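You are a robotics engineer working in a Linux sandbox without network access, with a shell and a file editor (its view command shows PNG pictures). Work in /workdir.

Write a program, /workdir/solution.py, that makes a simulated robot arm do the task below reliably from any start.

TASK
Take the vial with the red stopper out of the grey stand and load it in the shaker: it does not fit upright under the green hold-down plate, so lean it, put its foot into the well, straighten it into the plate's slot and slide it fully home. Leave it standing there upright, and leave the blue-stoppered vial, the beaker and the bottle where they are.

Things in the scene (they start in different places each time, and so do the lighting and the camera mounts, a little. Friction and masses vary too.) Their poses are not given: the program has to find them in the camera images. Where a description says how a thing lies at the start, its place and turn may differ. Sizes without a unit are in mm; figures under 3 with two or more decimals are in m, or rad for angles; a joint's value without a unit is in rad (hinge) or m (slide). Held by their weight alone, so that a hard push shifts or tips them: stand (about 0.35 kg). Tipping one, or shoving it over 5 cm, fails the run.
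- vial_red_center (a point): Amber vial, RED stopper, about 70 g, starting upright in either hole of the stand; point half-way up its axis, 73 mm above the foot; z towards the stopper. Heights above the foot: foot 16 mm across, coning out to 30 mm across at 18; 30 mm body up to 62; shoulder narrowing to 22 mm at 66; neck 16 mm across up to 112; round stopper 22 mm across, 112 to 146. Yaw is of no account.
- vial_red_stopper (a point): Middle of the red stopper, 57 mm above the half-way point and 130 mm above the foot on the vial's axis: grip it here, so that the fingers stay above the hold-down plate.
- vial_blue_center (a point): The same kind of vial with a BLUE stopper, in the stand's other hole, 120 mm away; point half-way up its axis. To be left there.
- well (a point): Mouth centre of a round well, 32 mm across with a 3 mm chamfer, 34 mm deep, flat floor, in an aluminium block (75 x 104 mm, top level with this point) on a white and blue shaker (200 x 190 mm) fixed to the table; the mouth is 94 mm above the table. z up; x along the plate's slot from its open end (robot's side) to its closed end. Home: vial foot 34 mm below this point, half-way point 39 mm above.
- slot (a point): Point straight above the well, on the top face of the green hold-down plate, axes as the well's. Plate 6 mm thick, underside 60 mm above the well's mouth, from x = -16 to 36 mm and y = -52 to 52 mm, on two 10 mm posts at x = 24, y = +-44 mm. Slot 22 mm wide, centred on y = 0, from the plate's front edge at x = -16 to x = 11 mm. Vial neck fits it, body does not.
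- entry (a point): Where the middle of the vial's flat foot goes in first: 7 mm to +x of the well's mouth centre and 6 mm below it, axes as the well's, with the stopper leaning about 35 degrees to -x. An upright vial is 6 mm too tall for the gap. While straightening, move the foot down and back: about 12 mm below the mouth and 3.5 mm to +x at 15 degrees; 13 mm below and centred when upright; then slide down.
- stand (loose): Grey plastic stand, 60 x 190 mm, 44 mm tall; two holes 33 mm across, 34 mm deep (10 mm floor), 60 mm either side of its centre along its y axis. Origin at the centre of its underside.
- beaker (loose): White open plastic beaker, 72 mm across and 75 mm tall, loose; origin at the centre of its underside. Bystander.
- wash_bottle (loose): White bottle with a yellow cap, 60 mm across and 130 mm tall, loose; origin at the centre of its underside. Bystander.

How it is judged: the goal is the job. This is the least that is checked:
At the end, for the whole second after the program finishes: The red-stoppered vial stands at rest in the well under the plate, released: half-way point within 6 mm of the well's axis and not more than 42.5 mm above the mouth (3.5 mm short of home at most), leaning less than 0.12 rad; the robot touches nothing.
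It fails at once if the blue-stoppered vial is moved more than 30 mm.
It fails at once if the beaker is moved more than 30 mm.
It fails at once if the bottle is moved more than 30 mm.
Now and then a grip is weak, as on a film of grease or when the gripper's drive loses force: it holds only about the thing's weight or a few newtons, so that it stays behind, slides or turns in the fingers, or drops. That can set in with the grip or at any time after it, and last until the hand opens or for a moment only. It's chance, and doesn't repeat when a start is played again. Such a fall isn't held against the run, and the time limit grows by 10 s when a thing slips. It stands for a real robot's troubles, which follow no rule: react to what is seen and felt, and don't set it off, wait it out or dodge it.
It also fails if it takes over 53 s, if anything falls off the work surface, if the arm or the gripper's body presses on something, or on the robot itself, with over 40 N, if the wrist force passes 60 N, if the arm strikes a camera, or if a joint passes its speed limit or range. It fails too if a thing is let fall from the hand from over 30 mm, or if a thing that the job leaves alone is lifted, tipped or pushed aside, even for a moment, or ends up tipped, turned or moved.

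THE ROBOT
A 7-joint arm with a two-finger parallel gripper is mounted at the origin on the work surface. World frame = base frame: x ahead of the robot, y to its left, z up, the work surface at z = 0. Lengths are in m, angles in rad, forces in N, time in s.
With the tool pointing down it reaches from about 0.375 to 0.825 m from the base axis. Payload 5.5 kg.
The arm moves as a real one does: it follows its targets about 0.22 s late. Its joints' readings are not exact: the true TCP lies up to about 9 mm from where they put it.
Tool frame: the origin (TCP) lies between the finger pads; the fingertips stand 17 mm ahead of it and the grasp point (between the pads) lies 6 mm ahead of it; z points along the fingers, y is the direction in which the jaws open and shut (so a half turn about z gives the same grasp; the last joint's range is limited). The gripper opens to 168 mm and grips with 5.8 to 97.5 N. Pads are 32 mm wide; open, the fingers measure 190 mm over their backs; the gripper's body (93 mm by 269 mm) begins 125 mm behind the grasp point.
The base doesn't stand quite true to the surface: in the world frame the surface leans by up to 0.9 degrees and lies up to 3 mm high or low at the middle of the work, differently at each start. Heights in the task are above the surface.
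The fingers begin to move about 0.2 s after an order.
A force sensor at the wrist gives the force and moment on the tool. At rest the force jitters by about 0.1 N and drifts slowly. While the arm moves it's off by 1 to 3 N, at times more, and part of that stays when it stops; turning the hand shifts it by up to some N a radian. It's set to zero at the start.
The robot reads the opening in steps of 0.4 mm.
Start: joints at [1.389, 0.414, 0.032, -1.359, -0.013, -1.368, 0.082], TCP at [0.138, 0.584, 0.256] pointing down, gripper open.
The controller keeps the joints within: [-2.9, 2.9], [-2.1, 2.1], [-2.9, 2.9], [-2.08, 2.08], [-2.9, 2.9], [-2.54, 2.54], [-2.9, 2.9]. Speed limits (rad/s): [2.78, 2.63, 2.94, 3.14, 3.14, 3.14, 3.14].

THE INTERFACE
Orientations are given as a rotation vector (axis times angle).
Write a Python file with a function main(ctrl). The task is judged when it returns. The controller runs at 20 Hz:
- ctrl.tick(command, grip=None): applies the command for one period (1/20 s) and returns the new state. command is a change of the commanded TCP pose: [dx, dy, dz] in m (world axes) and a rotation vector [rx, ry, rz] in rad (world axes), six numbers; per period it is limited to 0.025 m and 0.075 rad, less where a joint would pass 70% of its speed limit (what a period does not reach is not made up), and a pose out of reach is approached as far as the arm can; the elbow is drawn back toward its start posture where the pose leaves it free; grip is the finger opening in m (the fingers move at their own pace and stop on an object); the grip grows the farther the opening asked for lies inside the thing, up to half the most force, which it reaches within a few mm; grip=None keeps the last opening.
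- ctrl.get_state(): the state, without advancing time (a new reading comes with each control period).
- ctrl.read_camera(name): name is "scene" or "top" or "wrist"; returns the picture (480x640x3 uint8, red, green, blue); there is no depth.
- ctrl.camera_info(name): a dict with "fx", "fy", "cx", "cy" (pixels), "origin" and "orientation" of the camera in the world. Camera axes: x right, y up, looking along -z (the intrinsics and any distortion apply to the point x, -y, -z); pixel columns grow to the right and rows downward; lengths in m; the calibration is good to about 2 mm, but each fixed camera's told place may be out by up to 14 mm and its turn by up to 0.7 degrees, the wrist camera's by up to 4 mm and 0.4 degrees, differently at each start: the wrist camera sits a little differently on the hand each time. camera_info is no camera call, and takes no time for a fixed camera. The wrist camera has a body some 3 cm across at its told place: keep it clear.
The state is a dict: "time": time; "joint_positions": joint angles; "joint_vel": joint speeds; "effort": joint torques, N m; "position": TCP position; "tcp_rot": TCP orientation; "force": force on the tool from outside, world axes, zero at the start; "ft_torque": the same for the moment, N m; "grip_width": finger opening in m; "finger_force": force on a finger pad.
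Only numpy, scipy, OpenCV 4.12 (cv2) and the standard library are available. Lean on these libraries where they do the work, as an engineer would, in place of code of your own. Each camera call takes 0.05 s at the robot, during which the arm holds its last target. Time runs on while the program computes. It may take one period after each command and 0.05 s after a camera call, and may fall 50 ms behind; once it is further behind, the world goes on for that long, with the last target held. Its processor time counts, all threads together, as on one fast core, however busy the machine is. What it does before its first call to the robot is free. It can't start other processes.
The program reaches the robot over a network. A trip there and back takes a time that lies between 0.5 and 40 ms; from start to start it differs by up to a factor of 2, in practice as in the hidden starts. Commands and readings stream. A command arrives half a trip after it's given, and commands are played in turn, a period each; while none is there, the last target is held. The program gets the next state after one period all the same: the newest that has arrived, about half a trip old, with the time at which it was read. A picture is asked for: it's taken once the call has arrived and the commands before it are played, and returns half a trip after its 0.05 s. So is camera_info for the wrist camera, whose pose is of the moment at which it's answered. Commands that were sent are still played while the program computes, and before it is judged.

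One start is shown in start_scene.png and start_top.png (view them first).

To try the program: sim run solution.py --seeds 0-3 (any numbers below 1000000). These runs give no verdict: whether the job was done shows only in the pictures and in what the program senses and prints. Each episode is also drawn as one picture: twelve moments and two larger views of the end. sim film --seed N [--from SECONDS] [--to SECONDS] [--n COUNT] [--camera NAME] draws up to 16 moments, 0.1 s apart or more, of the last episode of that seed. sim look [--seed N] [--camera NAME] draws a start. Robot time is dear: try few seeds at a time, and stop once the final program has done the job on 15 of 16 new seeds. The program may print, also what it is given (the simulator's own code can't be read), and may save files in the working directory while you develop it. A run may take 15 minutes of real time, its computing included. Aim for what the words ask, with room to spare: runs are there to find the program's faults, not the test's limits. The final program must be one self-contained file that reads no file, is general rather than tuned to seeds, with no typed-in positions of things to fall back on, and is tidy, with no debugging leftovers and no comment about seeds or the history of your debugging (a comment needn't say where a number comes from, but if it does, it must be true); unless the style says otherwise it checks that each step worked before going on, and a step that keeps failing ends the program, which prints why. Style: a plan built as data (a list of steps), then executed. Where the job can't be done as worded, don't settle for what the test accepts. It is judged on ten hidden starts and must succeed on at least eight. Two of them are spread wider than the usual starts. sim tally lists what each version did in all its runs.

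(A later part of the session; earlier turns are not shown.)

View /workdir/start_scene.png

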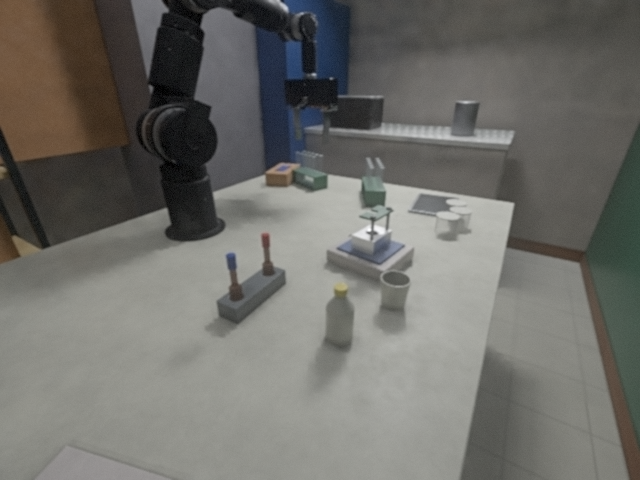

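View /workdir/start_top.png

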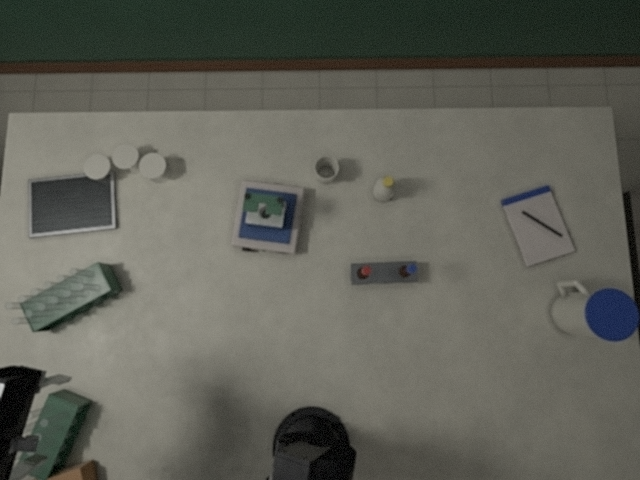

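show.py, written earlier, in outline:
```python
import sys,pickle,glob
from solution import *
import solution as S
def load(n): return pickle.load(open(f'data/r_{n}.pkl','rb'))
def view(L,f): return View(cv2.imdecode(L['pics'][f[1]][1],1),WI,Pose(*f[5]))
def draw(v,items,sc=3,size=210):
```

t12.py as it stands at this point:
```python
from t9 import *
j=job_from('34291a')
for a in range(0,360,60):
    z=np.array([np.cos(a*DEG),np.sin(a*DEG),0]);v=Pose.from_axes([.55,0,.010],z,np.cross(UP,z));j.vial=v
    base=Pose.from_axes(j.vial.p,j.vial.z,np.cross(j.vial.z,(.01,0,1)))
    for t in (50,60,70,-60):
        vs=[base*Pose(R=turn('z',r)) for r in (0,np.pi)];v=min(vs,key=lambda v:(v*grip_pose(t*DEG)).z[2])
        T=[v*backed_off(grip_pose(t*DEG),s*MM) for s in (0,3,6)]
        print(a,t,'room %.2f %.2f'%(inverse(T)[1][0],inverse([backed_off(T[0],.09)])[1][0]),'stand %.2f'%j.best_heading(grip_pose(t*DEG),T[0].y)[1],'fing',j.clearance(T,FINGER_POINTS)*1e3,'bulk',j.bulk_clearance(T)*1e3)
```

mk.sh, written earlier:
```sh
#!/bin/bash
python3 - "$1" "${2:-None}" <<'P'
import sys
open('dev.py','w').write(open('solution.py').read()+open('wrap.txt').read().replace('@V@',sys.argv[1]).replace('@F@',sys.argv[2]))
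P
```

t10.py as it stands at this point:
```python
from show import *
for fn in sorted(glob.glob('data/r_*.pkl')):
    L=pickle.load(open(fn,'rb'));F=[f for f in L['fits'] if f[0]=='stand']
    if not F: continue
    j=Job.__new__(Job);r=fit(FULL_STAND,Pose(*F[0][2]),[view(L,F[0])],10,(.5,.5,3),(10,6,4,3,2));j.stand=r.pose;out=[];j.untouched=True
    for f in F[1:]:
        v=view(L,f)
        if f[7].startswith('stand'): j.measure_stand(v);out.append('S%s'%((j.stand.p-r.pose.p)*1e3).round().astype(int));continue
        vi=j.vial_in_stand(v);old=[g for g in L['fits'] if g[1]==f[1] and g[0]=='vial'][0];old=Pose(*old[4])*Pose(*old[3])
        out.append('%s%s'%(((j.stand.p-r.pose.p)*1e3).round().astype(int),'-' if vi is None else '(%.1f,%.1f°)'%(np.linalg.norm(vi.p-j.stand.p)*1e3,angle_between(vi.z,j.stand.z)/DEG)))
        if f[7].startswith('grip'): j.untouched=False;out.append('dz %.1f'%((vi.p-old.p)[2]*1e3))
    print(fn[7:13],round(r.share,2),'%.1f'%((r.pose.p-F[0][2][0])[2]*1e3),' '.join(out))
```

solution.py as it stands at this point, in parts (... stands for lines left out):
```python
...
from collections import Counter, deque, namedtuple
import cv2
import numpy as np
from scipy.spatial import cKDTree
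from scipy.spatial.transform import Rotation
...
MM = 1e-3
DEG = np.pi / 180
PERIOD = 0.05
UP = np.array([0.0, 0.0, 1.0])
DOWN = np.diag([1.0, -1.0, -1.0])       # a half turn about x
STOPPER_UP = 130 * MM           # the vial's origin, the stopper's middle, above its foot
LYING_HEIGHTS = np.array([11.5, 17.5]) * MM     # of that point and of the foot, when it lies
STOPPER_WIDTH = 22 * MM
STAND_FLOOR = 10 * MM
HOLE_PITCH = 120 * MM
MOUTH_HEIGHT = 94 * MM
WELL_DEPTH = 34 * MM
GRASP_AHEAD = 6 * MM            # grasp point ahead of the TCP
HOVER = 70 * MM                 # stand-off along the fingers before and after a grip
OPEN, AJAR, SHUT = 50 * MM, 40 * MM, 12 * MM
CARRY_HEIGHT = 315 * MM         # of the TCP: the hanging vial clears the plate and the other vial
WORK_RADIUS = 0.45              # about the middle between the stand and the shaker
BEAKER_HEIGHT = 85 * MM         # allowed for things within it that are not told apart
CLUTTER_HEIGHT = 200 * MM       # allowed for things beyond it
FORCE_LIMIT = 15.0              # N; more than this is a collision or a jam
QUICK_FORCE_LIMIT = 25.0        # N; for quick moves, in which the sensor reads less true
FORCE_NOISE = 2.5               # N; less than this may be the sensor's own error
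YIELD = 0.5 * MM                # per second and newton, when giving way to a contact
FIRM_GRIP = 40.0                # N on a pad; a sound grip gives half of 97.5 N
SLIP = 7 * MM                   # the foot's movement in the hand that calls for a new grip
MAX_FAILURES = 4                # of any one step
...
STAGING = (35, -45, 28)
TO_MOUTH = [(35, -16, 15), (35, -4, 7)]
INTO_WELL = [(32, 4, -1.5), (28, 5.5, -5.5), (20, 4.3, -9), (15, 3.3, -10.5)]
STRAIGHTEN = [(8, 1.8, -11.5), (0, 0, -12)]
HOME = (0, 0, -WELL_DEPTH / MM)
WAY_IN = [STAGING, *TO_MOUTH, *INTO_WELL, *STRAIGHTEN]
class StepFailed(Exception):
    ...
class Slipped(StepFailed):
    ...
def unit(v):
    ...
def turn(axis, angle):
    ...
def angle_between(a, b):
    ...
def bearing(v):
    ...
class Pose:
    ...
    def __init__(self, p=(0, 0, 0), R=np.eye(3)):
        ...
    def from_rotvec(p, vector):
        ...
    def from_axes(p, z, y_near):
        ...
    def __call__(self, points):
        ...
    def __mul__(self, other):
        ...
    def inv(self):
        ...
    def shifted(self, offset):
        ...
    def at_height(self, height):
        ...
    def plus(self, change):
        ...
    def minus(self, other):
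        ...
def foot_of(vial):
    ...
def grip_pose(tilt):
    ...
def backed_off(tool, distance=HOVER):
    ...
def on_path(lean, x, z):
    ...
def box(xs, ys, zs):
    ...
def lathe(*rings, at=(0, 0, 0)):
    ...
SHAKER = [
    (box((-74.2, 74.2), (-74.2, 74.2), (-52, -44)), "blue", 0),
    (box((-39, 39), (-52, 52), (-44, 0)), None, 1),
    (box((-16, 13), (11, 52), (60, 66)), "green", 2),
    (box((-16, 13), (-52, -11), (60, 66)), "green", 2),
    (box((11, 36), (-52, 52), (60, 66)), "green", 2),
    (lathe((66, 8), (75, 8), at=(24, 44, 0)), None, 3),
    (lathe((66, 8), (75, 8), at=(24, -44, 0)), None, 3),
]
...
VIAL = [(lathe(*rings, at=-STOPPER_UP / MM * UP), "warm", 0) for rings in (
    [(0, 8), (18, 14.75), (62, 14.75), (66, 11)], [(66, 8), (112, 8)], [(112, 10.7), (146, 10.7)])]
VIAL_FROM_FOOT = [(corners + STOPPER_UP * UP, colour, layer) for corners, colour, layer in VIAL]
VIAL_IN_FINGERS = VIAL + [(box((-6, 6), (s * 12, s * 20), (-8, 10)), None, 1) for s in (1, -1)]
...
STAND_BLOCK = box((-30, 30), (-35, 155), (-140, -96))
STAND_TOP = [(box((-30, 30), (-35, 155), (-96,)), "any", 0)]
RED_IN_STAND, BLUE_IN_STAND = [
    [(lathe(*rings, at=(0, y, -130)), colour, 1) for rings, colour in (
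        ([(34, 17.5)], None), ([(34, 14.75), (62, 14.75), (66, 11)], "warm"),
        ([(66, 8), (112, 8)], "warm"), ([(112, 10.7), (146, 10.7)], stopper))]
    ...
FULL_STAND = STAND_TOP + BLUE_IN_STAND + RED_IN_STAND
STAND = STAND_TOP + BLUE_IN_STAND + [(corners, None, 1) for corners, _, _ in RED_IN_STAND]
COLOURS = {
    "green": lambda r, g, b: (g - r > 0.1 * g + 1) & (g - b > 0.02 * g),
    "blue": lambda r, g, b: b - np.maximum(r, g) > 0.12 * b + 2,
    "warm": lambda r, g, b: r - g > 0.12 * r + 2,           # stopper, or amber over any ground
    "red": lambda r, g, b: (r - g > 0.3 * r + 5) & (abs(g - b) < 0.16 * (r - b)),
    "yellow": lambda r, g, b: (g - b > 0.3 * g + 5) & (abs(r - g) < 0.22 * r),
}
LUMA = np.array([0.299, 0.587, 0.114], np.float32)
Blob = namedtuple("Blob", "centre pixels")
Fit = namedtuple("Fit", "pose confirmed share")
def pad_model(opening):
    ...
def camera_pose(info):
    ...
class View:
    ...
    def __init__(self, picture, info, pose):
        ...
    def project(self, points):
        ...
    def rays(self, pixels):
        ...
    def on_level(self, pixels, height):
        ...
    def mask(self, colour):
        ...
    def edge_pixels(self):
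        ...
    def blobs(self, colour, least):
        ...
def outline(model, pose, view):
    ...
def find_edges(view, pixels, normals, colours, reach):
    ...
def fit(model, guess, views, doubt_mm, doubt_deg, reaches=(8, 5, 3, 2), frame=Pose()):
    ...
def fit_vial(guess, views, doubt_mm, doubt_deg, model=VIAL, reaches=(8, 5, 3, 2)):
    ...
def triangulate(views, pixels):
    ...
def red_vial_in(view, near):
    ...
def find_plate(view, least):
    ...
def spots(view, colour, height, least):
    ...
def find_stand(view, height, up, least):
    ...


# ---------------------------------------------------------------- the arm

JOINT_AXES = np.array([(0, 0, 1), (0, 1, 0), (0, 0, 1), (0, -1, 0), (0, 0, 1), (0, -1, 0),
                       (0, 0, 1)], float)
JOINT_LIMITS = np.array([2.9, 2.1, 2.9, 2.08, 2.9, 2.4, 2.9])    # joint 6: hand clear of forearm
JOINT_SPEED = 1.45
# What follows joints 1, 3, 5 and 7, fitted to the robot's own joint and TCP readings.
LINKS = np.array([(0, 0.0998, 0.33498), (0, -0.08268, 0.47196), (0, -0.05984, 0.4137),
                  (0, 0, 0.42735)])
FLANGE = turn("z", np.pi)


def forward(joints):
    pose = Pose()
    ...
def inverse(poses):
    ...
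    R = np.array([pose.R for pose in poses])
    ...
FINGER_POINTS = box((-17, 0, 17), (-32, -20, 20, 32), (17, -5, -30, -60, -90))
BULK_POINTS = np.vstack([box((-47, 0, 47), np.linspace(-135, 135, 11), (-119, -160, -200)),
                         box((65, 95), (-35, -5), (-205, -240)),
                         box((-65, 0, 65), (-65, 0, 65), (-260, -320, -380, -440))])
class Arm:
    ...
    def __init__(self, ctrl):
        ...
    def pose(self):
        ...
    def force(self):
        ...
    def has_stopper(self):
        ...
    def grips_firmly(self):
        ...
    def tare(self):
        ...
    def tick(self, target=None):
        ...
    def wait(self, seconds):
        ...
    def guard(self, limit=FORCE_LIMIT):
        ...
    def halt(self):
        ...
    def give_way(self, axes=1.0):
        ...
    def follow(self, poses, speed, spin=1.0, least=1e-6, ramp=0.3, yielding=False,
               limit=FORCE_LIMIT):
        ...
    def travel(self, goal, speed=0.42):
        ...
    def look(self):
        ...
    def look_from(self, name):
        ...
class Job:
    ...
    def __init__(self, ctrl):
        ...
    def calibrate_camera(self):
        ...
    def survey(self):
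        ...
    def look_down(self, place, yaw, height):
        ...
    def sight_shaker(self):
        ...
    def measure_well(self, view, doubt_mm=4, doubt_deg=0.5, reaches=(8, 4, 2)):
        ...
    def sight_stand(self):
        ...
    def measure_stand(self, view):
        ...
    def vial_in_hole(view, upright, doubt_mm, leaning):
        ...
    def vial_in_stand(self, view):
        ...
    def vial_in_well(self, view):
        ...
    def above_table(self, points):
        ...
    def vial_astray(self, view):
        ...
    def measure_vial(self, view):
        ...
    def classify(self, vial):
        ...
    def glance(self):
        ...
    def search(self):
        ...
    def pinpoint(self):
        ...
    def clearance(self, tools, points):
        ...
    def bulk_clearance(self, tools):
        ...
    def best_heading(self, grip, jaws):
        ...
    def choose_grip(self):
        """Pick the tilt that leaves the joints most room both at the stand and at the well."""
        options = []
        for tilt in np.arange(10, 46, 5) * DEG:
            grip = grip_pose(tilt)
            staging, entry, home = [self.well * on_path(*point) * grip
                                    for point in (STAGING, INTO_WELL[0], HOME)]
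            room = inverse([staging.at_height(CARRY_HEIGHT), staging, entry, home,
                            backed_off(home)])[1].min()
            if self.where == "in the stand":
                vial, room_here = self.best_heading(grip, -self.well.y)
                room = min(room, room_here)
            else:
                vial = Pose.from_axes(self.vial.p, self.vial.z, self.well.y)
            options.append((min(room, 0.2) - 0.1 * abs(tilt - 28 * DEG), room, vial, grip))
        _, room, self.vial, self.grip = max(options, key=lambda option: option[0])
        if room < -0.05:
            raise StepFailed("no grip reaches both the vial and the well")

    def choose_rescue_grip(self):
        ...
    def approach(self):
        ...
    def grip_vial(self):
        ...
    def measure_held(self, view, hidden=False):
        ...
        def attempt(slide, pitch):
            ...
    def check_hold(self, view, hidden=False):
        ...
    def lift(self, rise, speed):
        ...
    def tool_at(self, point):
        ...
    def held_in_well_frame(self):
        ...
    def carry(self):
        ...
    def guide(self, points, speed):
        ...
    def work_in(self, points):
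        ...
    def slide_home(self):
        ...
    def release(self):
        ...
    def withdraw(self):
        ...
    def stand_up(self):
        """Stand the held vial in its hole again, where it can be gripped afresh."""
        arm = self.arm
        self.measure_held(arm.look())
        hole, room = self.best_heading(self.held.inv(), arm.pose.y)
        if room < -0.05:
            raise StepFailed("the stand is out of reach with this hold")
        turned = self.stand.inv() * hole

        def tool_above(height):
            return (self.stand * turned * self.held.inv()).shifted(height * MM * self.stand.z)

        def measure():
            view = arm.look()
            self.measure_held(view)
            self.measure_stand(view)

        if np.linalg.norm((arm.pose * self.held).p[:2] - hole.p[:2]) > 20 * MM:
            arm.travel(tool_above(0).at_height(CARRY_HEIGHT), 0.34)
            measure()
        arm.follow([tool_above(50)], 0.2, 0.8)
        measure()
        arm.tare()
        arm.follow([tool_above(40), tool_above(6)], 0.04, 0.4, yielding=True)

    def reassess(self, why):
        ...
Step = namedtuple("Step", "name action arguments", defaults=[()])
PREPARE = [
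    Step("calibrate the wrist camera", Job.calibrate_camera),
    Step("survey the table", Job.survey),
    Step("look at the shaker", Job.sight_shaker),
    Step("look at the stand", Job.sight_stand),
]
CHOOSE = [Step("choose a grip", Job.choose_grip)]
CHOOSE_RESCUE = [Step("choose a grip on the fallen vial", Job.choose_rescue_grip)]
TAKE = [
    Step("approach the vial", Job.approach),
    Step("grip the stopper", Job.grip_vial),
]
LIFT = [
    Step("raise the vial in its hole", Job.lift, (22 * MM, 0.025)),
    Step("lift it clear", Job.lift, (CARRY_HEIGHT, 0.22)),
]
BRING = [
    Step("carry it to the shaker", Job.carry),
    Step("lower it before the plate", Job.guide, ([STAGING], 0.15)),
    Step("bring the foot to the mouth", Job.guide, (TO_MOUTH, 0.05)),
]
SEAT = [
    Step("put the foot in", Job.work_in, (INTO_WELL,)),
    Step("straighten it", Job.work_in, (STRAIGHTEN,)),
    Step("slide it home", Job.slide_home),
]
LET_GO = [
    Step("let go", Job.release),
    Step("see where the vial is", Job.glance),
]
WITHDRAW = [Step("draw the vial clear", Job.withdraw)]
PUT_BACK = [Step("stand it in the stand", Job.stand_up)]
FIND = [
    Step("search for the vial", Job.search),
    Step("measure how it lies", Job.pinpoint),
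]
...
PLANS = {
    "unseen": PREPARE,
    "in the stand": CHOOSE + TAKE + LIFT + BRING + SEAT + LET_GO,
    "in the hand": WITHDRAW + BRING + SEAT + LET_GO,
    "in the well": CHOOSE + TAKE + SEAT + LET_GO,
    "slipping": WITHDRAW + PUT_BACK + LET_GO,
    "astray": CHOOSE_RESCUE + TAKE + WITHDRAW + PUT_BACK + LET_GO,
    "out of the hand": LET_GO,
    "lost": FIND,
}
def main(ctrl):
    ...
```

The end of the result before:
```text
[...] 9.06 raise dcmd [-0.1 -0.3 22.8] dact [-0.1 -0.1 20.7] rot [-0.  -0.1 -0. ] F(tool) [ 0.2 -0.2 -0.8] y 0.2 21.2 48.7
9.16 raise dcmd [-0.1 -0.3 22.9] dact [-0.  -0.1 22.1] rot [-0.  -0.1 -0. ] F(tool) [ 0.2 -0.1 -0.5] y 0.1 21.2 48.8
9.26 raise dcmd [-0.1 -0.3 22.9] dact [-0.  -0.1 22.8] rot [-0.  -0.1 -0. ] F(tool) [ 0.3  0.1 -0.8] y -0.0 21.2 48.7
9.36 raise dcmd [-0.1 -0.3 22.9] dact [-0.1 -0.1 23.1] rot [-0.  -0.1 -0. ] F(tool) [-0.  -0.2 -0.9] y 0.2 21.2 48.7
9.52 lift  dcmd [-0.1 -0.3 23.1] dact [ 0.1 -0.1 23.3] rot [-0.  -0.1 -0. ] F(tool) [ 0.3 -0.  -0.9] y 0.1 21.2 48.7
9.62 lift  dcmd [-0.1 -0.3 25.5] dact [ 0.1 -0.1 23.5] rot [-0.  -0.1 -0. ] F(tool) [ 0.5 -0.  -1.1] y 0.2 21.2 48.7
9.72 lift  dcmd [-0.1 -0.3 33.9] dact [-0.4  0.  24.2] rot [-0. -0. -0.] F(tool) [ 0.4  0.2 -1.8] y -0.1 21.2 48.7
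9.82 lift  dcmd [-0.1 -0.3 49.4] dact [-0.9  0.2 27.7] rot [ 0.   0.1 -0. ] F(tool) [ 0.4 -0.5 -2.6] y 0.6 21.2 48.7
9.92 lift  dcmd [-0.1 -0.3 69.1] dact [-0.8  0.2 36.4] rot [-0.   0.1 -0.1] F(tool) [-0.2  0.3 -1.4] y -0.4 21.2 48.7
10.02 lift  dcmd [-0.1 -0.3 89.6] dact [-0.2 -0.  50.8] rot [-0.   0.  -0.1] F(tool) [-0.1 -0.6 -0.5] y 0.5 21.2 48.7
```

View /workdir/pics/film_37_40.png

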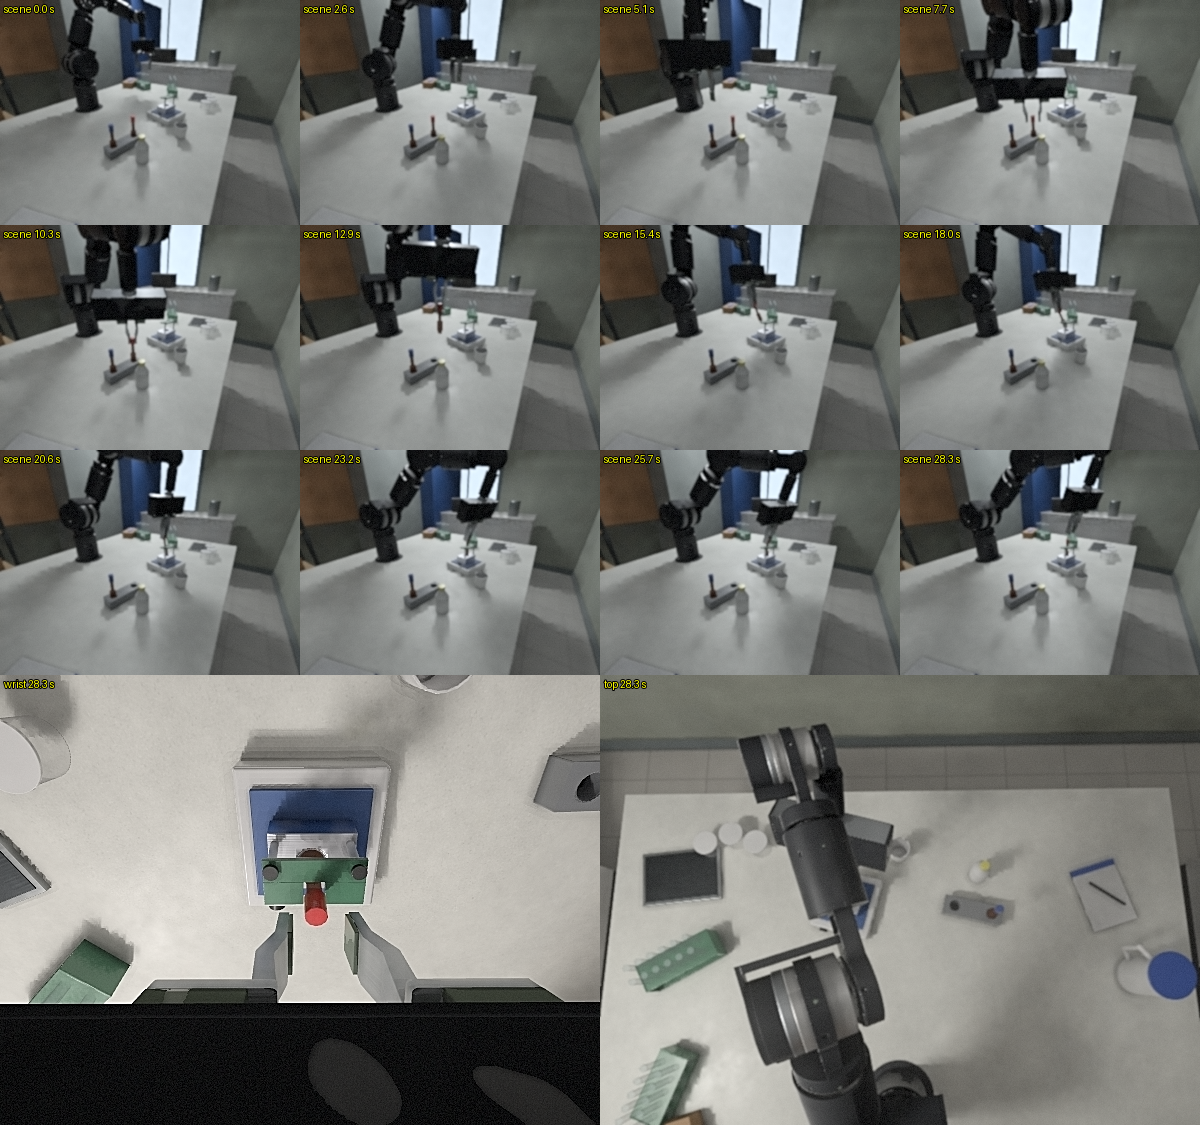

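```bash
cd /workdir && ./mk.sh 1 "_F(('carry',0.9,26,.5))"; sim run dev.py --seeds 42; sim tally | tail -2
```

```text
seed 42: ran (32.62 s, 0.48 s of it while the program computed)
  peaks (forces smoothed over 0.04 s; joint_speed as a share of its limit): {'wrist_N': 5.67, 'joint_speed': 0.37}
  printed:
    FAULT ('carry', 0.9, 26, 0.5)
    0.0 look at the shaker           Fmax [-2.6  2.6  0.7] shares shaker 0.70
    2.8 look at the stand            Fmax [-2.4  1.7  2.7] shares stand 0.77
    4.8 approach the vial            Fmax [ 3.4  1.6 -0.4] shares foot 0.66 stand 0.77
    6.4 grip the stopper             Fmax [ 0.7  0.4 -1.7] give [0. 0. 0.] foot [ -27.2 -264.1  -85.2] shares foot 0.80 stand 0.74
    8.7 raise the vial in its hole   Fmax [ 1.1 -0.5 -1. ] give [0. 0. 0.] foot [ -28.2 -263.7  -63.4] shares held 0.88
    10.2 lift it clear                Fmax [-0.3 -0.1 -2.5] give [0. 0. 0.] foot [ -29.8 -262.6   84.9] shares held 0.86
    11.7 carry it to the shaker       Fmax [-5.   1.7 -1. ] give [0. 0. 0.] foot [-16.3 -62.1  94.7] shares 
    'carry it to the shaker' failed: the grip has weakened
    13.5 let go                       Fmax [-0.5 -0.5 -0.2] shares 
    13.9 measure how it lies          Fmax [3.6 0.3 0.3] shares vial 0.81
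    'choose a grip on the fallen vial' failed: the fallen vial lies where no safe grip reaches it
    16.7 search for the vial          Fmax [-3.2  0.3 -1.8] shares 
    18.6 measure how it lies          Fmax [-0.6 -3.8  0. ] shares vial 0.82
    'choose a grip on the fallen vial' failed: the fallen vial lies where no safe grip reaches it
    21.5 search for the vial          Fmax [ 2.9 -0.4  1.8] shares 
    23.4 measure how it lies          Fmax [-0.1 -3.7 -1.1] shares vial 0.78
    'choose a grip on the fallen vial' failed: the fallen vial lies where no safe grip reaches it
    26.3 search for the vial          Fmax [-2.8  0.6 -0.2] shares 
    28.3 measure how it lies          Fmax [ 0.6 -4.  -0.2] shares vial 0.80
    'choose a grip on the fallen vial' failed: the fallen vial lies where no safe grip reaches it
    giving up: 'choose a grip on the fallen vial' keeps failing
    end 31.2 data/r_901a30.pkl
seed 42 drawn, picture: /workdir/pics/film_38_42.png
1 run
version 15, dev.py: 1 runs, on seeds 42; peak wrist force 6 N, highest fall 67 mm, largest shift of a thing to be left alone 2 mm
The program as it stands hasn't run.
```

View /workdir/pics/film_38_42.png

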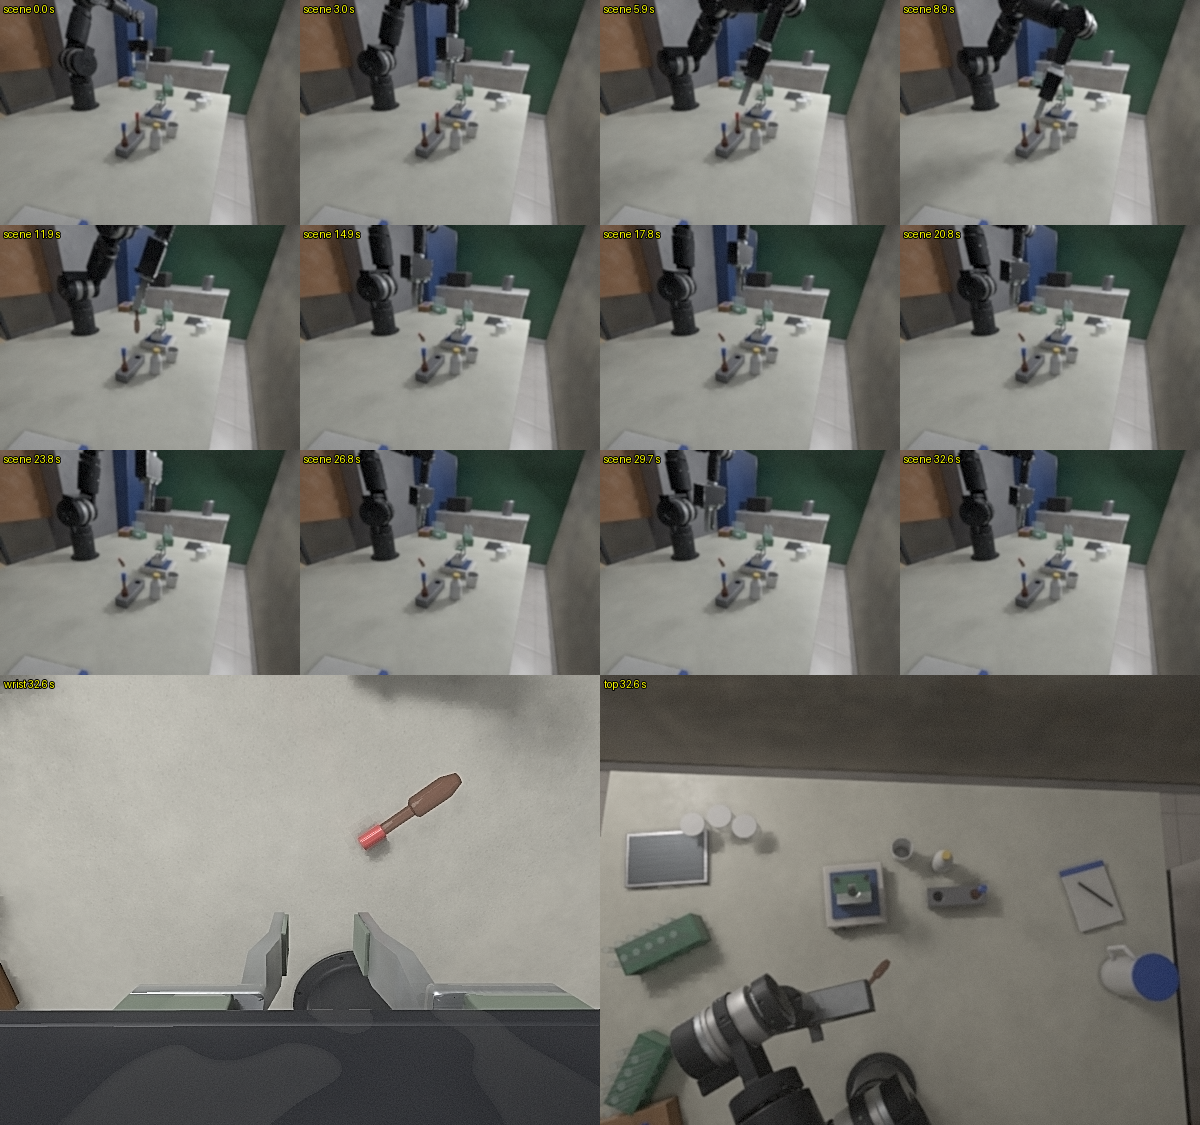

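```bash
cd /workdir && awk 'length>100{print FILENAME":"NR": "$0}' solution.py; python3 -m pyflakes solution.py 2>&1 | head
```

```text
solution.py:683:         leaning = [self.well * on_path(lean, lean / 5, -30 + 0.7 * lean) for lean in range(8, 41, 8)]
solution.py:858:                              - 0.03 * (tilt < 0) - 10 * np.linalg.norm(grip.p) - 0.2 * abs(tool.y[2]))
solution.py:911:             return fit_vial(guess, [view], (0.15, 0.7, 3), (0.5, 4, 0.5), VIAL_IN_FINGERS, (7, 4, 2))
solution.py:1021:         if arm.target.p[2] < CARRY_HEIGHT - 10 * MM and not (over_hole and self.where == "slipping"):
```

```bash
cd /workdir && python3 - <<'E'
s=open('solution.py').read()
def rep(a,b):
    global s
    assert a in s,a
    s=s.replace(a,b)
rep('''        leaning = [self.well * on_path(lean, lean / 5, -30 + 0.7 * lean) for lean in range(8, 41, 8)]
''','''        leaning = [self.well * on_path(lean, lean / 5, -30 + 0.7 * lean)
                   for lean in range(8, 41, 8)]
''')
rep('''                             - 0.03 * (tilt < 0) - 10 * np.linalg.norm(grip.p) - 0.2 * abs(tool.y[2]))
''','''                             - 0.03 * (tilt < 0) - 10 * np.linalg.norm(grip.p)
                             - 0.2 * abs(tool.y[2]))
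''')
rep('''            return fit_vial(guess, [view], (0.15, 0.7, 3), (0.5, 4, 0.5), VIAL_IN_FINGERS, (7, 4, 2))
''','''            return fit_vial(guess, [view], (0.15, 0.7, 3), (0.5, 4, 0.5), VIAL_IN_FINGERS,
                            reaches=(7, 4, 2))
''')
rep('''        if arm.target.p[2] < CARRY_HEIGHT - 10 * MM and not (over_hole and self.where == "slipping"):
''','''        going_back_in = over_hole and self.where == "slipping"
        if arm.target.p[2] < CARRY_HEIGHT - 10 * MM and not going_back_in:
''')
open('solution.py','w').write(s)
E
cat > t12.py <<'E'
from show import *
W=[];St=[]
for fn in sorted(glob.glob('data/r_*.pkl')):
    L=pickle.load(open(fn,'rb'))
    try:
        w=Pose(*[f for f in L['fits'] if f[0]=='shaker'][0][3]);s=Pose(*[f for f in L['fits'] if f[0]=='stand'][0][3])
    except IndexError: continue
    m=s((0,.06,0));y=s.y*np.sign(s.y[1])
    W.append((*w.p[:2],bearing(w.x)));St.append((*m[:2],bearing(y)-np.pi/2))
W=np.array(W);St=np.array(St);np.set_printoptions(precision=3)
print(W.min(0),W.max(0),St.min(0),St.max(0))
rng=np.random.default_rng(0);bad=0;rooms=[]
for k in range(150):
    f=lambda A:(A.min(0)+A.max(0))/2+(A.max(0)-A.min(0))/2*1.6*rng.uniform(-1,1,3)
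    w,s=f(W),f(St)
    if np.linalg.norm(w[:2]-s[:2])<.24: continue
    j=Job.__new__(Job);j.well=Pose((*w[:2],.094),turn('z',w[2]));j.stand=Pose((*s[:2],.14),turn('z',s[2]+np.pi*rng.integers(2)))*Pose((0,-.06,0));j.where='in the stand';j.bottle=None;j.clutter=cKDTree([[5,5]])
    try:
        j.choose_grip();r=inverse([j.well*on_path(*p)*j.grip for p in WAY_IN+[HOME]]+[j.vial*j.grip])[1].min();rooms.append(r)
        if r<0.02: print('tight',w,s,r)
    except StepFailed as e: bad+=1;print('fail',w,s)
print(len(rooms),bad,np.percentile(rooms,[0,5,50]))
E
python3 t12.py
```

```text
[ 0.466  0.055 -0.29 ] [0.684 0.313 0.269] [ 0.424 -0.356 -0.74 ] [ 0.598 -0.126  0.342]
fail [0.749 0.383 0.155] [ 0.553 -0.172 -0.391]
fail [0.732 0.167 0.22 ] [ 0.51  -0.23   0.296]
fail [0.74  0.345 0.278] [ 0.505 -0.339  0.324]
fail [0.686 0.236 0.4  ] [ 0.474 -0.222 -0.036]
fail [0.73  0.03  0.316] [ 0.388 -0.285 -0.32 ]
fail [0.684 0.254 0.399] [ 0.629 -0.15   0.426]
fail [ 0.676  0.308 -0.17 ] [ 0.593 -0.342 -0.437]
fail [0.741 0.186 0.216] [ 0.626 -0.25   0.431]
fail [0.723 0.04  0.07 ] [ 0.565 -0.375 -0.523]
fail [0.693 0.299 0.337] [ 0.547 -0.294 -0.15 ]
fail [ 0.724  0.15  -0.113] [ 0.542 -0.181  0.079]
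fail [ 0.72   0.288 -0.213] [ 0.633 -0.416 -0.745]
fail [ 0.698  0.345 -0.39 ] [ 0.374 -0.317 -0.371]
fail [0.658 0.333 0.339] [ 0.513 -0.369 -0.674]
fail [ 0.698  0.246 -0.213] [ 0.582 -0.265  0.637]
fail [0.725 0.06  0.044] [ 0.538 -0.109 -0.257]
fail [ 0.745  0.315 -0.347] [ 0.608 -0.33  -0.637]
fail [0.67  0.291 0.299] [ 0.409 -0.15  -0.251]
fail [ 0.741  0.128 -0.383] [ 0.555 -0.161 -0.42 ]
125 19 [0.044 0.07  0.159]
```

```bash
cd /workdir && cat > t13.py <<'E'
from show import *
np.set_printoptions(precision=2)
seen=set()
for fn in sorted(glob.glob('data/r_*.pkl')):
    L=pickle.load(open(fn,'rb'))
    try:
        w=Pose(*[f for f in L['fits'] if f[0]=='shaker'][0][3]);s=Pose(*[f for f in L['fits'] if f[0]=='stand'][0][3])
    except IndexError: continue
    k=tuple((w.p*100).round()[:2])
    if k in seen: continue
    seen.add(k)
    j=Job.__new__(Job);j.well=w;j.stand=s;j.where='in the stand';j.bottle=None;j.clutter=cKDTree([[5,5]]);j.choose_grip()
    print(fn[7:13],'well r %.3f bearing %.0f yaw %.0f'%(np.hypot(*w.p[:2]),bearing(w.p)/DEG,bearing(w.x)/DEG),w.p[:2],'stand r %.3f'%np.hypot(*s.p[:2]),'tilt %.0f'%(angle_between(j.grip.z,-UP)/DEG))
for r in (.42,.45,.48,.68,.70,.72,.74,.76,.78,.8,.82):
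  for dy in (0,.6):
    well=Pose((r,0,.094),turn('z',-dy));print('r',r,'rel yaw',dy,end=': ')
    for t in (-15,-10,-5,0,5,10,20,35,45):
        g=grip_pose(t*DEG);st,en,ho=[well*on_path(*p)*g for p in (STAGING,INTO_WELL[0],HOME)]
        ro=inverse([st.at_height(CARRY_HEIGHT),st,en,ho,backed_off(ho)])[1];print('%d:%.2f(%d)'%(t,ro.min(),ro.argmin()),end=' ')
    print()
E
python3 t13.py
```

```text
0b6f3d well r 0.528 bearing 25 yaw -8 [0.48 0.23] stand r 0.656 tilt 35
0bd57d well r 0.706 bearing 25 yaw -14 [0.64 0.3 ] stand r 0.602 tilt 10
231994 well r 0.680 bearing 17 yaw 5 [0.65 0.2 ] stand r 0.647 tilt 10
2383bd well r 0.553 bearing 16 yaw -4 [0.53 0.15] stand r 0.516 tilt 30
2499ac well r 0.667 bearing 28 yaw -11 [0.59 0.31] stand r 0.614 tilt 10
24bcca well r 0.604 bearing 14 yaw -14 [0.59 0.14] stand r 0.606 tilt 20
28e8ed well r 0.652 bearing 17 yaw 11 [0.62 0.19] stand r 0.509 tilt 15
2d15cd well r 0.496 bearing 10 yaw -16 [0.49 0.09] stand r 0.645 tilt 40
34291a well r 0.630 bearing 24 yaw 3 [0.58 0.26] stand r 0.603 tilt 20
47733b well r 0.643 bearing 21 yaw 1 [0.6  0.23] stand r 0.542 tilt 15
64b924 well r 0.676 bearing 18 yaw -14 [0.64 0.2 ] stand r 0.541 tilt 10
67b21b well r 0.599 bearing 23 yaw -12 [0.55 0.24] stand r 0.561 tilt 20
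6ef29a well r 0.580 bearing 26 yaw -14 [0.52 0.26] stand r 0.560 tilt 25
7c5fce well r 0.538 bearing 23 yaw -17 [0.5  0.21] stand r 0.582 tilt 30
7eb02e well r 0.553 bearing 18 yaw 3 [0.52 0.17] stand r 0.548 tilt 30
82935e well r 0.678 bearing 25 yaw -8 [0.61 0.29] stand r 0.649 tilt 10
859b4d well r 0.596 bearing 13 yaw 0 [0.58 0.13] stand r 0.543 tilt 25
901a30 well r 0.598 bearing 10 yaw 7 [0.59 0.11] stand r 0.614 tilt 20
9a293d well r 0.501 bearing 21 yaw 7 [0.47 0.18] stand r 0.552 tilt 35
9eeb90 well r 0.653 bearing 8 yaw -1 [0.65 0.09] stand r 0.662 tilt 15
bcefaf well r 0.622 bearing 16 yaw -5 [0.6  0.17] stand r 0.496 tilt 20
bff5f5 well r 0.687 bearing 5 yaw -6 [0.68 0.05] stand r 0.495 tilt 10
c250f8 well r 0.574 bearing 9 yaw -7 [0.57 0.09] stand r 0.488 tilt 25
c46e9d well r 0.554 bearing 30 yaw 15 [0.48 0.27] stand r 0.468 tilt 25
e3e26b well r 0.618 bearing 16 yaw -15 [0.59 0.17] stand r 0.610 tilt 20
r 0.42 rel yaw 0: -15:-1.77(1) -10:-1.77(1) -5:-0.66(1) 0:-0.57(1) 5:-0.48(1) 10:-0.39(1) 20:-0.24(1) 35:-0.02(1) 45:0.11(1) 
r 0.42 rel yaw 0.6: -15:-0.52(2) -10:-0.49(2) -5:-0.44(2) 0:-0.38(2) 5:-0.32(2) 10:-0.27(1) 20:-0.16(1) 35:0.03(1) 45:0.15(1) 
r 0.45 rel yaw 0: -15:-1.77(1) -10:-0.73(1) -5:-0.63(1) 0:-0.54(1) 5:-0.45(1) 10:-0.36(1) 20:-0.20(1) 35:0.03(1) 45:0.16(4) 
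r 0.45 rel yaw 0.6: -15:-0.50(2) -10:-0.46(2) -5:-0.41(2) 0:-0.35(2) 5:-0.29(1) 10:-0.24(1) 20:-0.11(1) 35:0.08(1) 45:0.21(1) 
r 0.48 rel yaw 0: -15:-0.80(1) -10:-0.71(1) -5:-0.60(1) 0:-0.50(1) 5:-0.41(1) 10:-0.32(1) 20:-0.15(1) 35:0.09(1) 45:0.04(4) 
r 0.48 rel yaw 0.6: -15:-0.47(2) -10:-0.42(2) -5:-0.37(2) 0:-0.31(1) 5:-0.26(1) 10:-0.19(1) 20:-0.06(1) 35:0.15(1) 45:0.20(4) 
r 0.68 rel yaw 0: -15:-0.37(0) -10:-0.28(1) -5:-0.30(1) 0:-0.17(1) 5:-0.06(1) 10:0.04(1) 20:-0.15(4) 35:-0.15(3) 45:-0.16(4) 
r 0.68 rel yaw 0.6: -15:-0.18(1) -10:-0.13(1) -5:-0.06(1) 0:0.01(1) 5:0.10(1) 10:0.18(1) 20:-0.15(4) 35:-0.15(3) 45:-0.15(3) 
r 0.7 rel yaw 0: -15:-0.34(0) -10:-0.25(1) -5:-0.26(1) 0:-0.13(1) 5:-0.02(1) 10:0.09(4) 20:-0.15(3) 35:-0.15(3) 45:-0.16(4) 
r 0.7 rel yaw 0.6: -15:-0.15(1) -10:-0.09(1) -5:-0.02(1) 0:0.06(1) 5:0.14(1) 10:0.14(4) 20:-0.15(4) 35:-0.15(3) 45:-0.15(3) 
r 0.72 rel yaw 0: -15:-0.31(0) -10:-0.21(1) -5:-0.21(1) 0:-0.09(1) 5:0.03(1) 10:-0.03(4) 20:-0.15(3) 35:-0.15(3) 45:-0.16(4) 
r 0.72 rel yaw 0.6: -15:-0.11(1) -10:-0.05(1) -5:0.02(1) 0:0.10(1) 5:0.19(1) 10:0.06(4) 20:-0.15(4) 35:-0.15(3) 45:-0.15(3) 
r 0.74 rel yaw 0: -15:-0.28(0) -10:-0.17(1) -5:-0.17(1) 0:-0.04(1) 5:0.07(1) 10:-0.15(4) 20:-0.15(3) 35:-0.15(3) 45:-0.15(4) 
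r 0.74 rel yaw 0.6: -15:-0.07(1) -10:-0.01(1) -5:0.07(1) 0:0.15(1) 5:0.12(4) 10:-0.11(4) 20:-0.15(3) 35:-0.15(3) 45:-0.15(3) 
r 0.76 rel yaw 0: -15:-0.24(0) -10:-0.12(1) -5:-0.12(1) 0:0.01(1) 5:-0.02(4) 10:-0.15(4) 20:-0.15(3) 35:-0.15(3) 45:-0.15(3) 
r 0.76 rel yaw 0.6: -15:-0.03(1) -10:0.04(1) -5:0.11(1) 0:0.18(4) 5:0.03(4) 10:-0.15(4) 20:-0.15(3) 35:-0.15(3) 45:-0.15(3) 
r 0.78 rel yaw 0: -15:-0.21(0) -10:-0.17(2) -5:-0.07(1) 0:0.05(1) 5:-0.15(4) 10:-0.15(3) 20:-0.15(3) 35:-0.15(3) 45:-0.15(3) 
r 0.78 rel yaw 0.6: -15:0.02(1) -10:0.08(1) -5:0.16(1) 0:0.10(4) 5:-0.15(4) 10:-0.15(3) 20:-0.15(3) 35:-0.15(3) 45:-0.15(3) 
r 0.8 rel yaw 0: -15:-0.17(0) -10:-0.13(2) -5:-0.02(1) 0:0.00(4) 5:-0.15(4) 10:-0.15(3) 20:-0.15(3) 35:-0.15(3) 45:-0.15(3) 
r 0.8 rel yaw 0.6: -15:0.06(1) -10:0.13(1) -5:0.17(4) 0:0.00(4) 5:-0.15(4) 10:-0.15(3) 20:-0.15(3) 35:-0.15(3) 45:-0.15(3) 
r 0.82 rel yaw 0: -15:-0.14(0) -10:-0.10(2) -5:0.03(1) 0:-0.15(4) 5:-0.15(3) 10:-0.15(3) 20:-0.15(3) 35:-0.15(3) 45:-0.15(2) 
r 0.82 rel yaw 0.6: -15:0.11(1) -10:0.18(1) -5:0.09(4) 0:-0.15(4) 5:-0.15(3) 10:-0.15(3) 20:-0.15(3) 35:-0.15(3) 45:-0.15(2)
```

```bash
cd /workdir && python3 - <<'E'
s=open('solution.py').read()
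def rep(a,b):
    global s
    assert a in s,a
    s=s.replace(a,b)
rep('''        for tilt in np.arange(10, 46, 5) * DEG:
            grip = grip_pose(tilt)
''','''        for tilt in np.arange(-5, 51, 2.5) * DEG:
            grip = grip_pose(tilt)
''')
rep('''                            backed_off(home)])[1].min()
            if self.where''','''                            backed_off(home)])[1].min()
            if room < LEAST_ROOM:
                continue
            if self.where''')
rep('''            options.append((min(room, 0.2) - 0.1 * abs(tilt - 28 * DEG), room, vial, grip))
        _, room, self.vial, self.grip = max(options, key=lambda option: option[0])
        if room < -0.05:
            raise StepFailed("no grip reaches both the vial and the well")
''','''            if room > LEAST_ROOM:
                options.append((min(room, 0.2) - 0.1 * abs(tilt - 28 * DEG), vial, grip))
        if not options:
            raise StepFailed("no grip reaches both the vial and the well")
        _, self.vial, self.grip = max(options, key=lambda option: option[0])
''')
rep('''        if room < -0.05:
            raise StepFailed("the stand is out''','''        if room < LEAST_ROOM:
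            raise StepFailed("the stand is out''')
rep('''JOINT_SPEED = 1.45
''','''JOINT_SPEED = 1.45
LEAST_ROOM = -0.05              # rad; so little short of a pose, the arm still comes near enough
''')
open('solution.py','w').write(s)
E
cat >> t12.py <<'E'
import time
t=time.process_time();j.choose_grip();print('cpu',time.process_time()-t)
for r in np.arange(.36,.83,.04):
    out=[]
    for dy in (-1.4,-.7,0,.7,1.4):
        ground=Pose((r,0,.05),turn('z',dy));tools=[ground * Pose(R=turn("y", tilt * DEG)) * Pose((-back, 0, .25 - 0.05), DOWN) for tilt in (0, 10, -10, 20, 30) for back in (0.07, 0.04, 0.02)]
        ro=inverse(tools)[1];k=np.argmax(np.minimum(ro,.1));out.append('%.2f(%d)'%(ro[k],k))
    print('%.2f'%r,*out)
E
python3 t12.py; python3 t13.py | head -25
```

```text
[ 0.466  0.055 -0.29 ] [0.684 0.313 0.269] [ 0.424 -0.356 -0.74 ] [ 0.598 -0.126  0.342]
144 0 [0.031 0.062 0.161]
cpu 0.0769270750000004
0.36 0.11(0) 0.20(3) 0.21(3) 0.17(3) 0.11(0)
0.40 0.19(0) 0.14(1) 0.12(1) 0.14(1) 0.19(0)
0.44 0.28(0) 0.18(0) 0.14(0) 0.18(0) 0.28(0)
0.48 0.37(0) 0.26(0) 0.22(0) 0.26(0) 0.37(0)
0.52 0.47(0) 0.36(0) 0.31(0) 0.36(0) 0.47(0)
0.56 0.58(0) 0.46(0) 0.41(0) 0.46(0) 0.58(0)
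0.60 0.54(0) 0.57(0) 0.52(0) 0.57(0) 0.54(0)
0.64 0.48(0) 0.55(0) 0.58(0) 0.55(0) 0.48(0)
0.68 0.41(0) 0.48(0) 0.51(0) 0.48(0) 0.41(0)
0.72 0.32(0) 0.41(0) 0.45(0) 0.41(0) 0.32(0)
0.76 0.22(0) 0.33(0) 0.37(0) 0.33(0) 0.22(0)
0.80 0.13(6) 0.23(0) 0.28(0) 0.23(0) 0.13(6)
0b6f3d well r 0.528 bearing 25 yaw -8 [0.48 0.23] stand r 0.656 tilt 32
0bd57d well r 0.706 bearing 25 yaw -14 [0.64 0.3 ] stand r 0.602 tilt 5
231994 well r 0.680 bearing 17 yaw 5 [0.65 0.2 ] stand r 0.647 tilt 12
2383bd well r 0.553 bearing 16 yaw -4 [0.53 0.15] stand r 0.516 tilt 28
2499ac well r 0.667 bearing 28 yaw -11 [0.59 0.31] stand r 0.614 tilt 12
24bcca well r 0.604 bearing 14 yaw -14 [0.59 0.14] stand r 0.606 tilt 22
28e8ed well r 0.652 bearing 17 yaw 11 [0.62 0.19] stand r 0.509 tilt 15
2d15cd well r 0.496 bearing 10 yaw -16 [0.49 0.09] stand r 0.645 tilt 38
34291a well r 0.630 bearing 24 yaw 3 [0.58 0.26] stand r 0.603 tilt 20
47733b well r 0.643 bearing 21 yaw 1 [0.6  0.23] stand r 0.542 tilt 18
64b924 well r 0.676 bearing 18 yaw -14 [0.64 0.2 ] stand r 0.541 tilt 12
67b21b well r 0.599 bearing 23 yaw -12 [0.55 0.24] stand r 0.561 tilt 20
6ef29a well r 0.580 bearing 26 yaw -14 [0.52 0.26] stand r 0.560 tilt 25
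7c5fce well r 0.538 bearing 23 yaw -17 [0.5  0.21] stand r 0.582 tilt 30
7eb02e well r 0.553 bearing 18 yaw 3 [0.52 0.17] stand r 0.548 tilt 30
82935e well r 0.678 bearing 25 yaw -8 [0.61 0.29] stand r 0.649 tilt 10
859b4d well r 0.596 bearing 13 yaw 0 [0.58 0.13] stand r 0.543 tilt 22
901a30 well r 0.598 bearing 10 yaw 7 [0.59 0.11] stand r 0.614 tilt 22
9a293d well r 0.501 bearing 21 yaw 7 [0.47 0.18] stand r 0.552 tilt 35
9eeb90 well r 0.653 bearing 8 yaw -1 [0.65 0.09] stand r 0.662 tilt 15
bcefaf well r 0.622 bearing 16 yaw -5 [0.6  0.17] stand r 0.496 tilt 18
bff5f5 well r 0.687 bearing 5 yaw -6 [0.68 0.05] stand r 0.495 tilt 12
c250f8 well r 0.574 bearing 9 yaw -7 [0.57 0.09] stand r 0.488 tilt 25
c46e9d well r 0.554 bearing 30 yaw 15 [0.48 0.27] stand r 0.468 tilt 28
e3e26b well r 0.618 bearing 16 yaw -15 [0.59 0.17] stand r 0.610 tilt 18
```

```bash
cd /workdir && ./mk.sh 1 && sed -i 's/np.arange(-5, 51, 2.5) \* DEG/np.array([0.]) * DEG/' dev.py && sim run dev.py --seeds 4; ./mk.sh 1 && sed -i 's/np.arange(-5, 51, 2.5) \* DEG/np.array([42.5]) * DEG/' dev.py && sim run dev.py --seeds 11; sim tally | tail -3
```

```text
seed 4: ran (28.79 s, 0.35 s of it while the program computed)
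  peaks (forces smoothed over 0.04 s; joint_speed as a share of its limit): {'wrist_N': 9.07, 'joint_speed': 0.29}
  printed:
    0.0 look at the shaker           Fmax [ 2.8 -2.5 -1.5] shares shaker 0.78
    2.5 look at the stand            Fmax [-0.9  5.2 -0. ] shares stand 0.87
    4.8 approach the vial            Fmax [-1.8  2.1 -0.5] shares foot 0.73 stand 0.71
    6.0 grip the stopper             Fmax [ 0.3 -0.4 -1.5] give [0. 0. 0.] foot [   7.2 -677.3  -88.3] shares foot 0.77 stand 0.76
    8.2 raise the vial in its hole   Fmax [ 0.6 -0.4 -1.2] give [0. 0. 0.] foot [   6.3 -677.7  -65.3] shares held 0.65
    9.8 lift it clear                Fmax [-0.6 -0.1 -2.8] give [0. 0. 0.] foot [   2.3 -679.1   78. ] shares held 0.62
    11.3 carry it to the shaker       Fmax [-1.9 -2.9  1.7] give [0. 0. 0.] foot [-48.3  -0.9 111.4] shares held 0.68 shaker 0.58
    14.7 lower it before the plate    Fmax [0.2 0.  1.7] give [0. 0. 0.] foot [-44.7   1.6  29. ] shares held 0.72 shaker 0.78
    16.1 bring the foot to the mouth  Fmax [0.7 0.6 0.7] give [0. 0. 0.] foot [-2.7 -1.4  8.2] shares held 0.75 shaker 0.74
    17.9 put the foot in              Fmax [ 0.6 -0.3  1.1] give [0. 0. 0.] foot [  5.1  -0.9 -11.7] shares shaker 0.74
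    20.4 straighten it                Fmax [ 0.6 -0.   1.5] give [0. 0. 0.] foot [ -0.6  -0.3 -13.1] shares shaker 0.63
    22.3 slide it home                Fmax [-0.1 -0.2 10.9] give [0. 0. 0.] foot [  0.9   0.1 -35.9] shares 
    25.9 let go                       Fmax [-0.7  0.2  9.5] shares 
    done: the vial stands home in the well
    end 27.3 data/r_d00e00.pkl
seed 4 drawn, picture: /workdir/pics/film_39_4.png
1 run
seed 11: ran (29.65 s, 0.05 s of it while the program computed)
  peaks (forces smoothed over 0.04 s; joint_speed as a share of its limit): {'wrist_N': 9.39, 'joint_speed': 0.35}
  printed:
    0.0 look at the shaker           Fmax [-2.   1.2 -1.8] shares shaker 0.72
    2.3 look at the stand            Fmax [ 1.5 -0.9  3.1] shares stand 0.89
    4.5 approach the vial            Fmax [-1.4  0.9  1. ] shares foot 0.66 stand 0.82
    7.4 grip the stopper             Fmax [-1.2 -1.1  0.9] give [0. 0. 0.] foot [ 190.1 -373.1  -83.4] shares foot 0.74 stand 0.77
    10.3 raise the vial in its hole   Fmax [-0.5  0.   1.9] give [0. 0. 0.] foot [ 189.9 -372.9  -61.4] shares held 0.86
    11.9 lift it clear                Fmax [-0.1 -0.3 -2.4] give [0. 0. 0.] foot [ 188.6 -374.1   87.7] shares held 0.81
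    13.3 carry it to the shaker       Fmax [-1.4 -2.6  0.1] give [0. 0. 0.] foot [-45.7  -0.3 114.4] shares held 0.85 shaker 0.64
    16.1 lower it before the plate    Fmax [-1.7 -0.6  0.8] give [0. 0. 0.] foot [-46.4  -1.7  28.5] shares held 0.87 shaker 0.79
    17.4 bring the foot to the mouth  Fmax [-0.1 -0.3  1.1] give [0. 0. 0.] foot [-4.  -1.5  8. ] shares held 0.75 shaker 0.83
    19.0 put the foot in              Fmax [ 1.9 -0.3  0.7] give [0. 0. 0.] foot [  2.9  -1.  -11.5] shares shaker 0.82
    21.6 straighten it                Fmax [ 1.9 -0.6  0.2] give [0. 0. 0.] foot [ -0.6   0.7 -12. ] shares shaker 0.93
    23.5 slide it home                Fmax [ 1.7 -0.5  9.1] give [0. 0. 0.] foot [ -0.2   0.3 -34.7] shares 
    26.9 let go                       Fmax [ 0.5 -0.1  9.5] shares 
    done: the vial stands home in the well
    end 28.2 data/r_3fad9e.pkl
seed 11 drawn, picture: /workdir/pics/film_40_11.png
1 run
version 16, dev.py: 1 runs, on seeds 4; peak wrist force 9 N, highest fall 0 mm, largest shift of a thing to be left alone 1 mm
version 17, dev.py: 1 runs, on seeds 11; peak wrist force 9 N, highest fall 0 mm, largest shift of a thing to be left alone 0 mm
The program as it stands hasn't run.
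```

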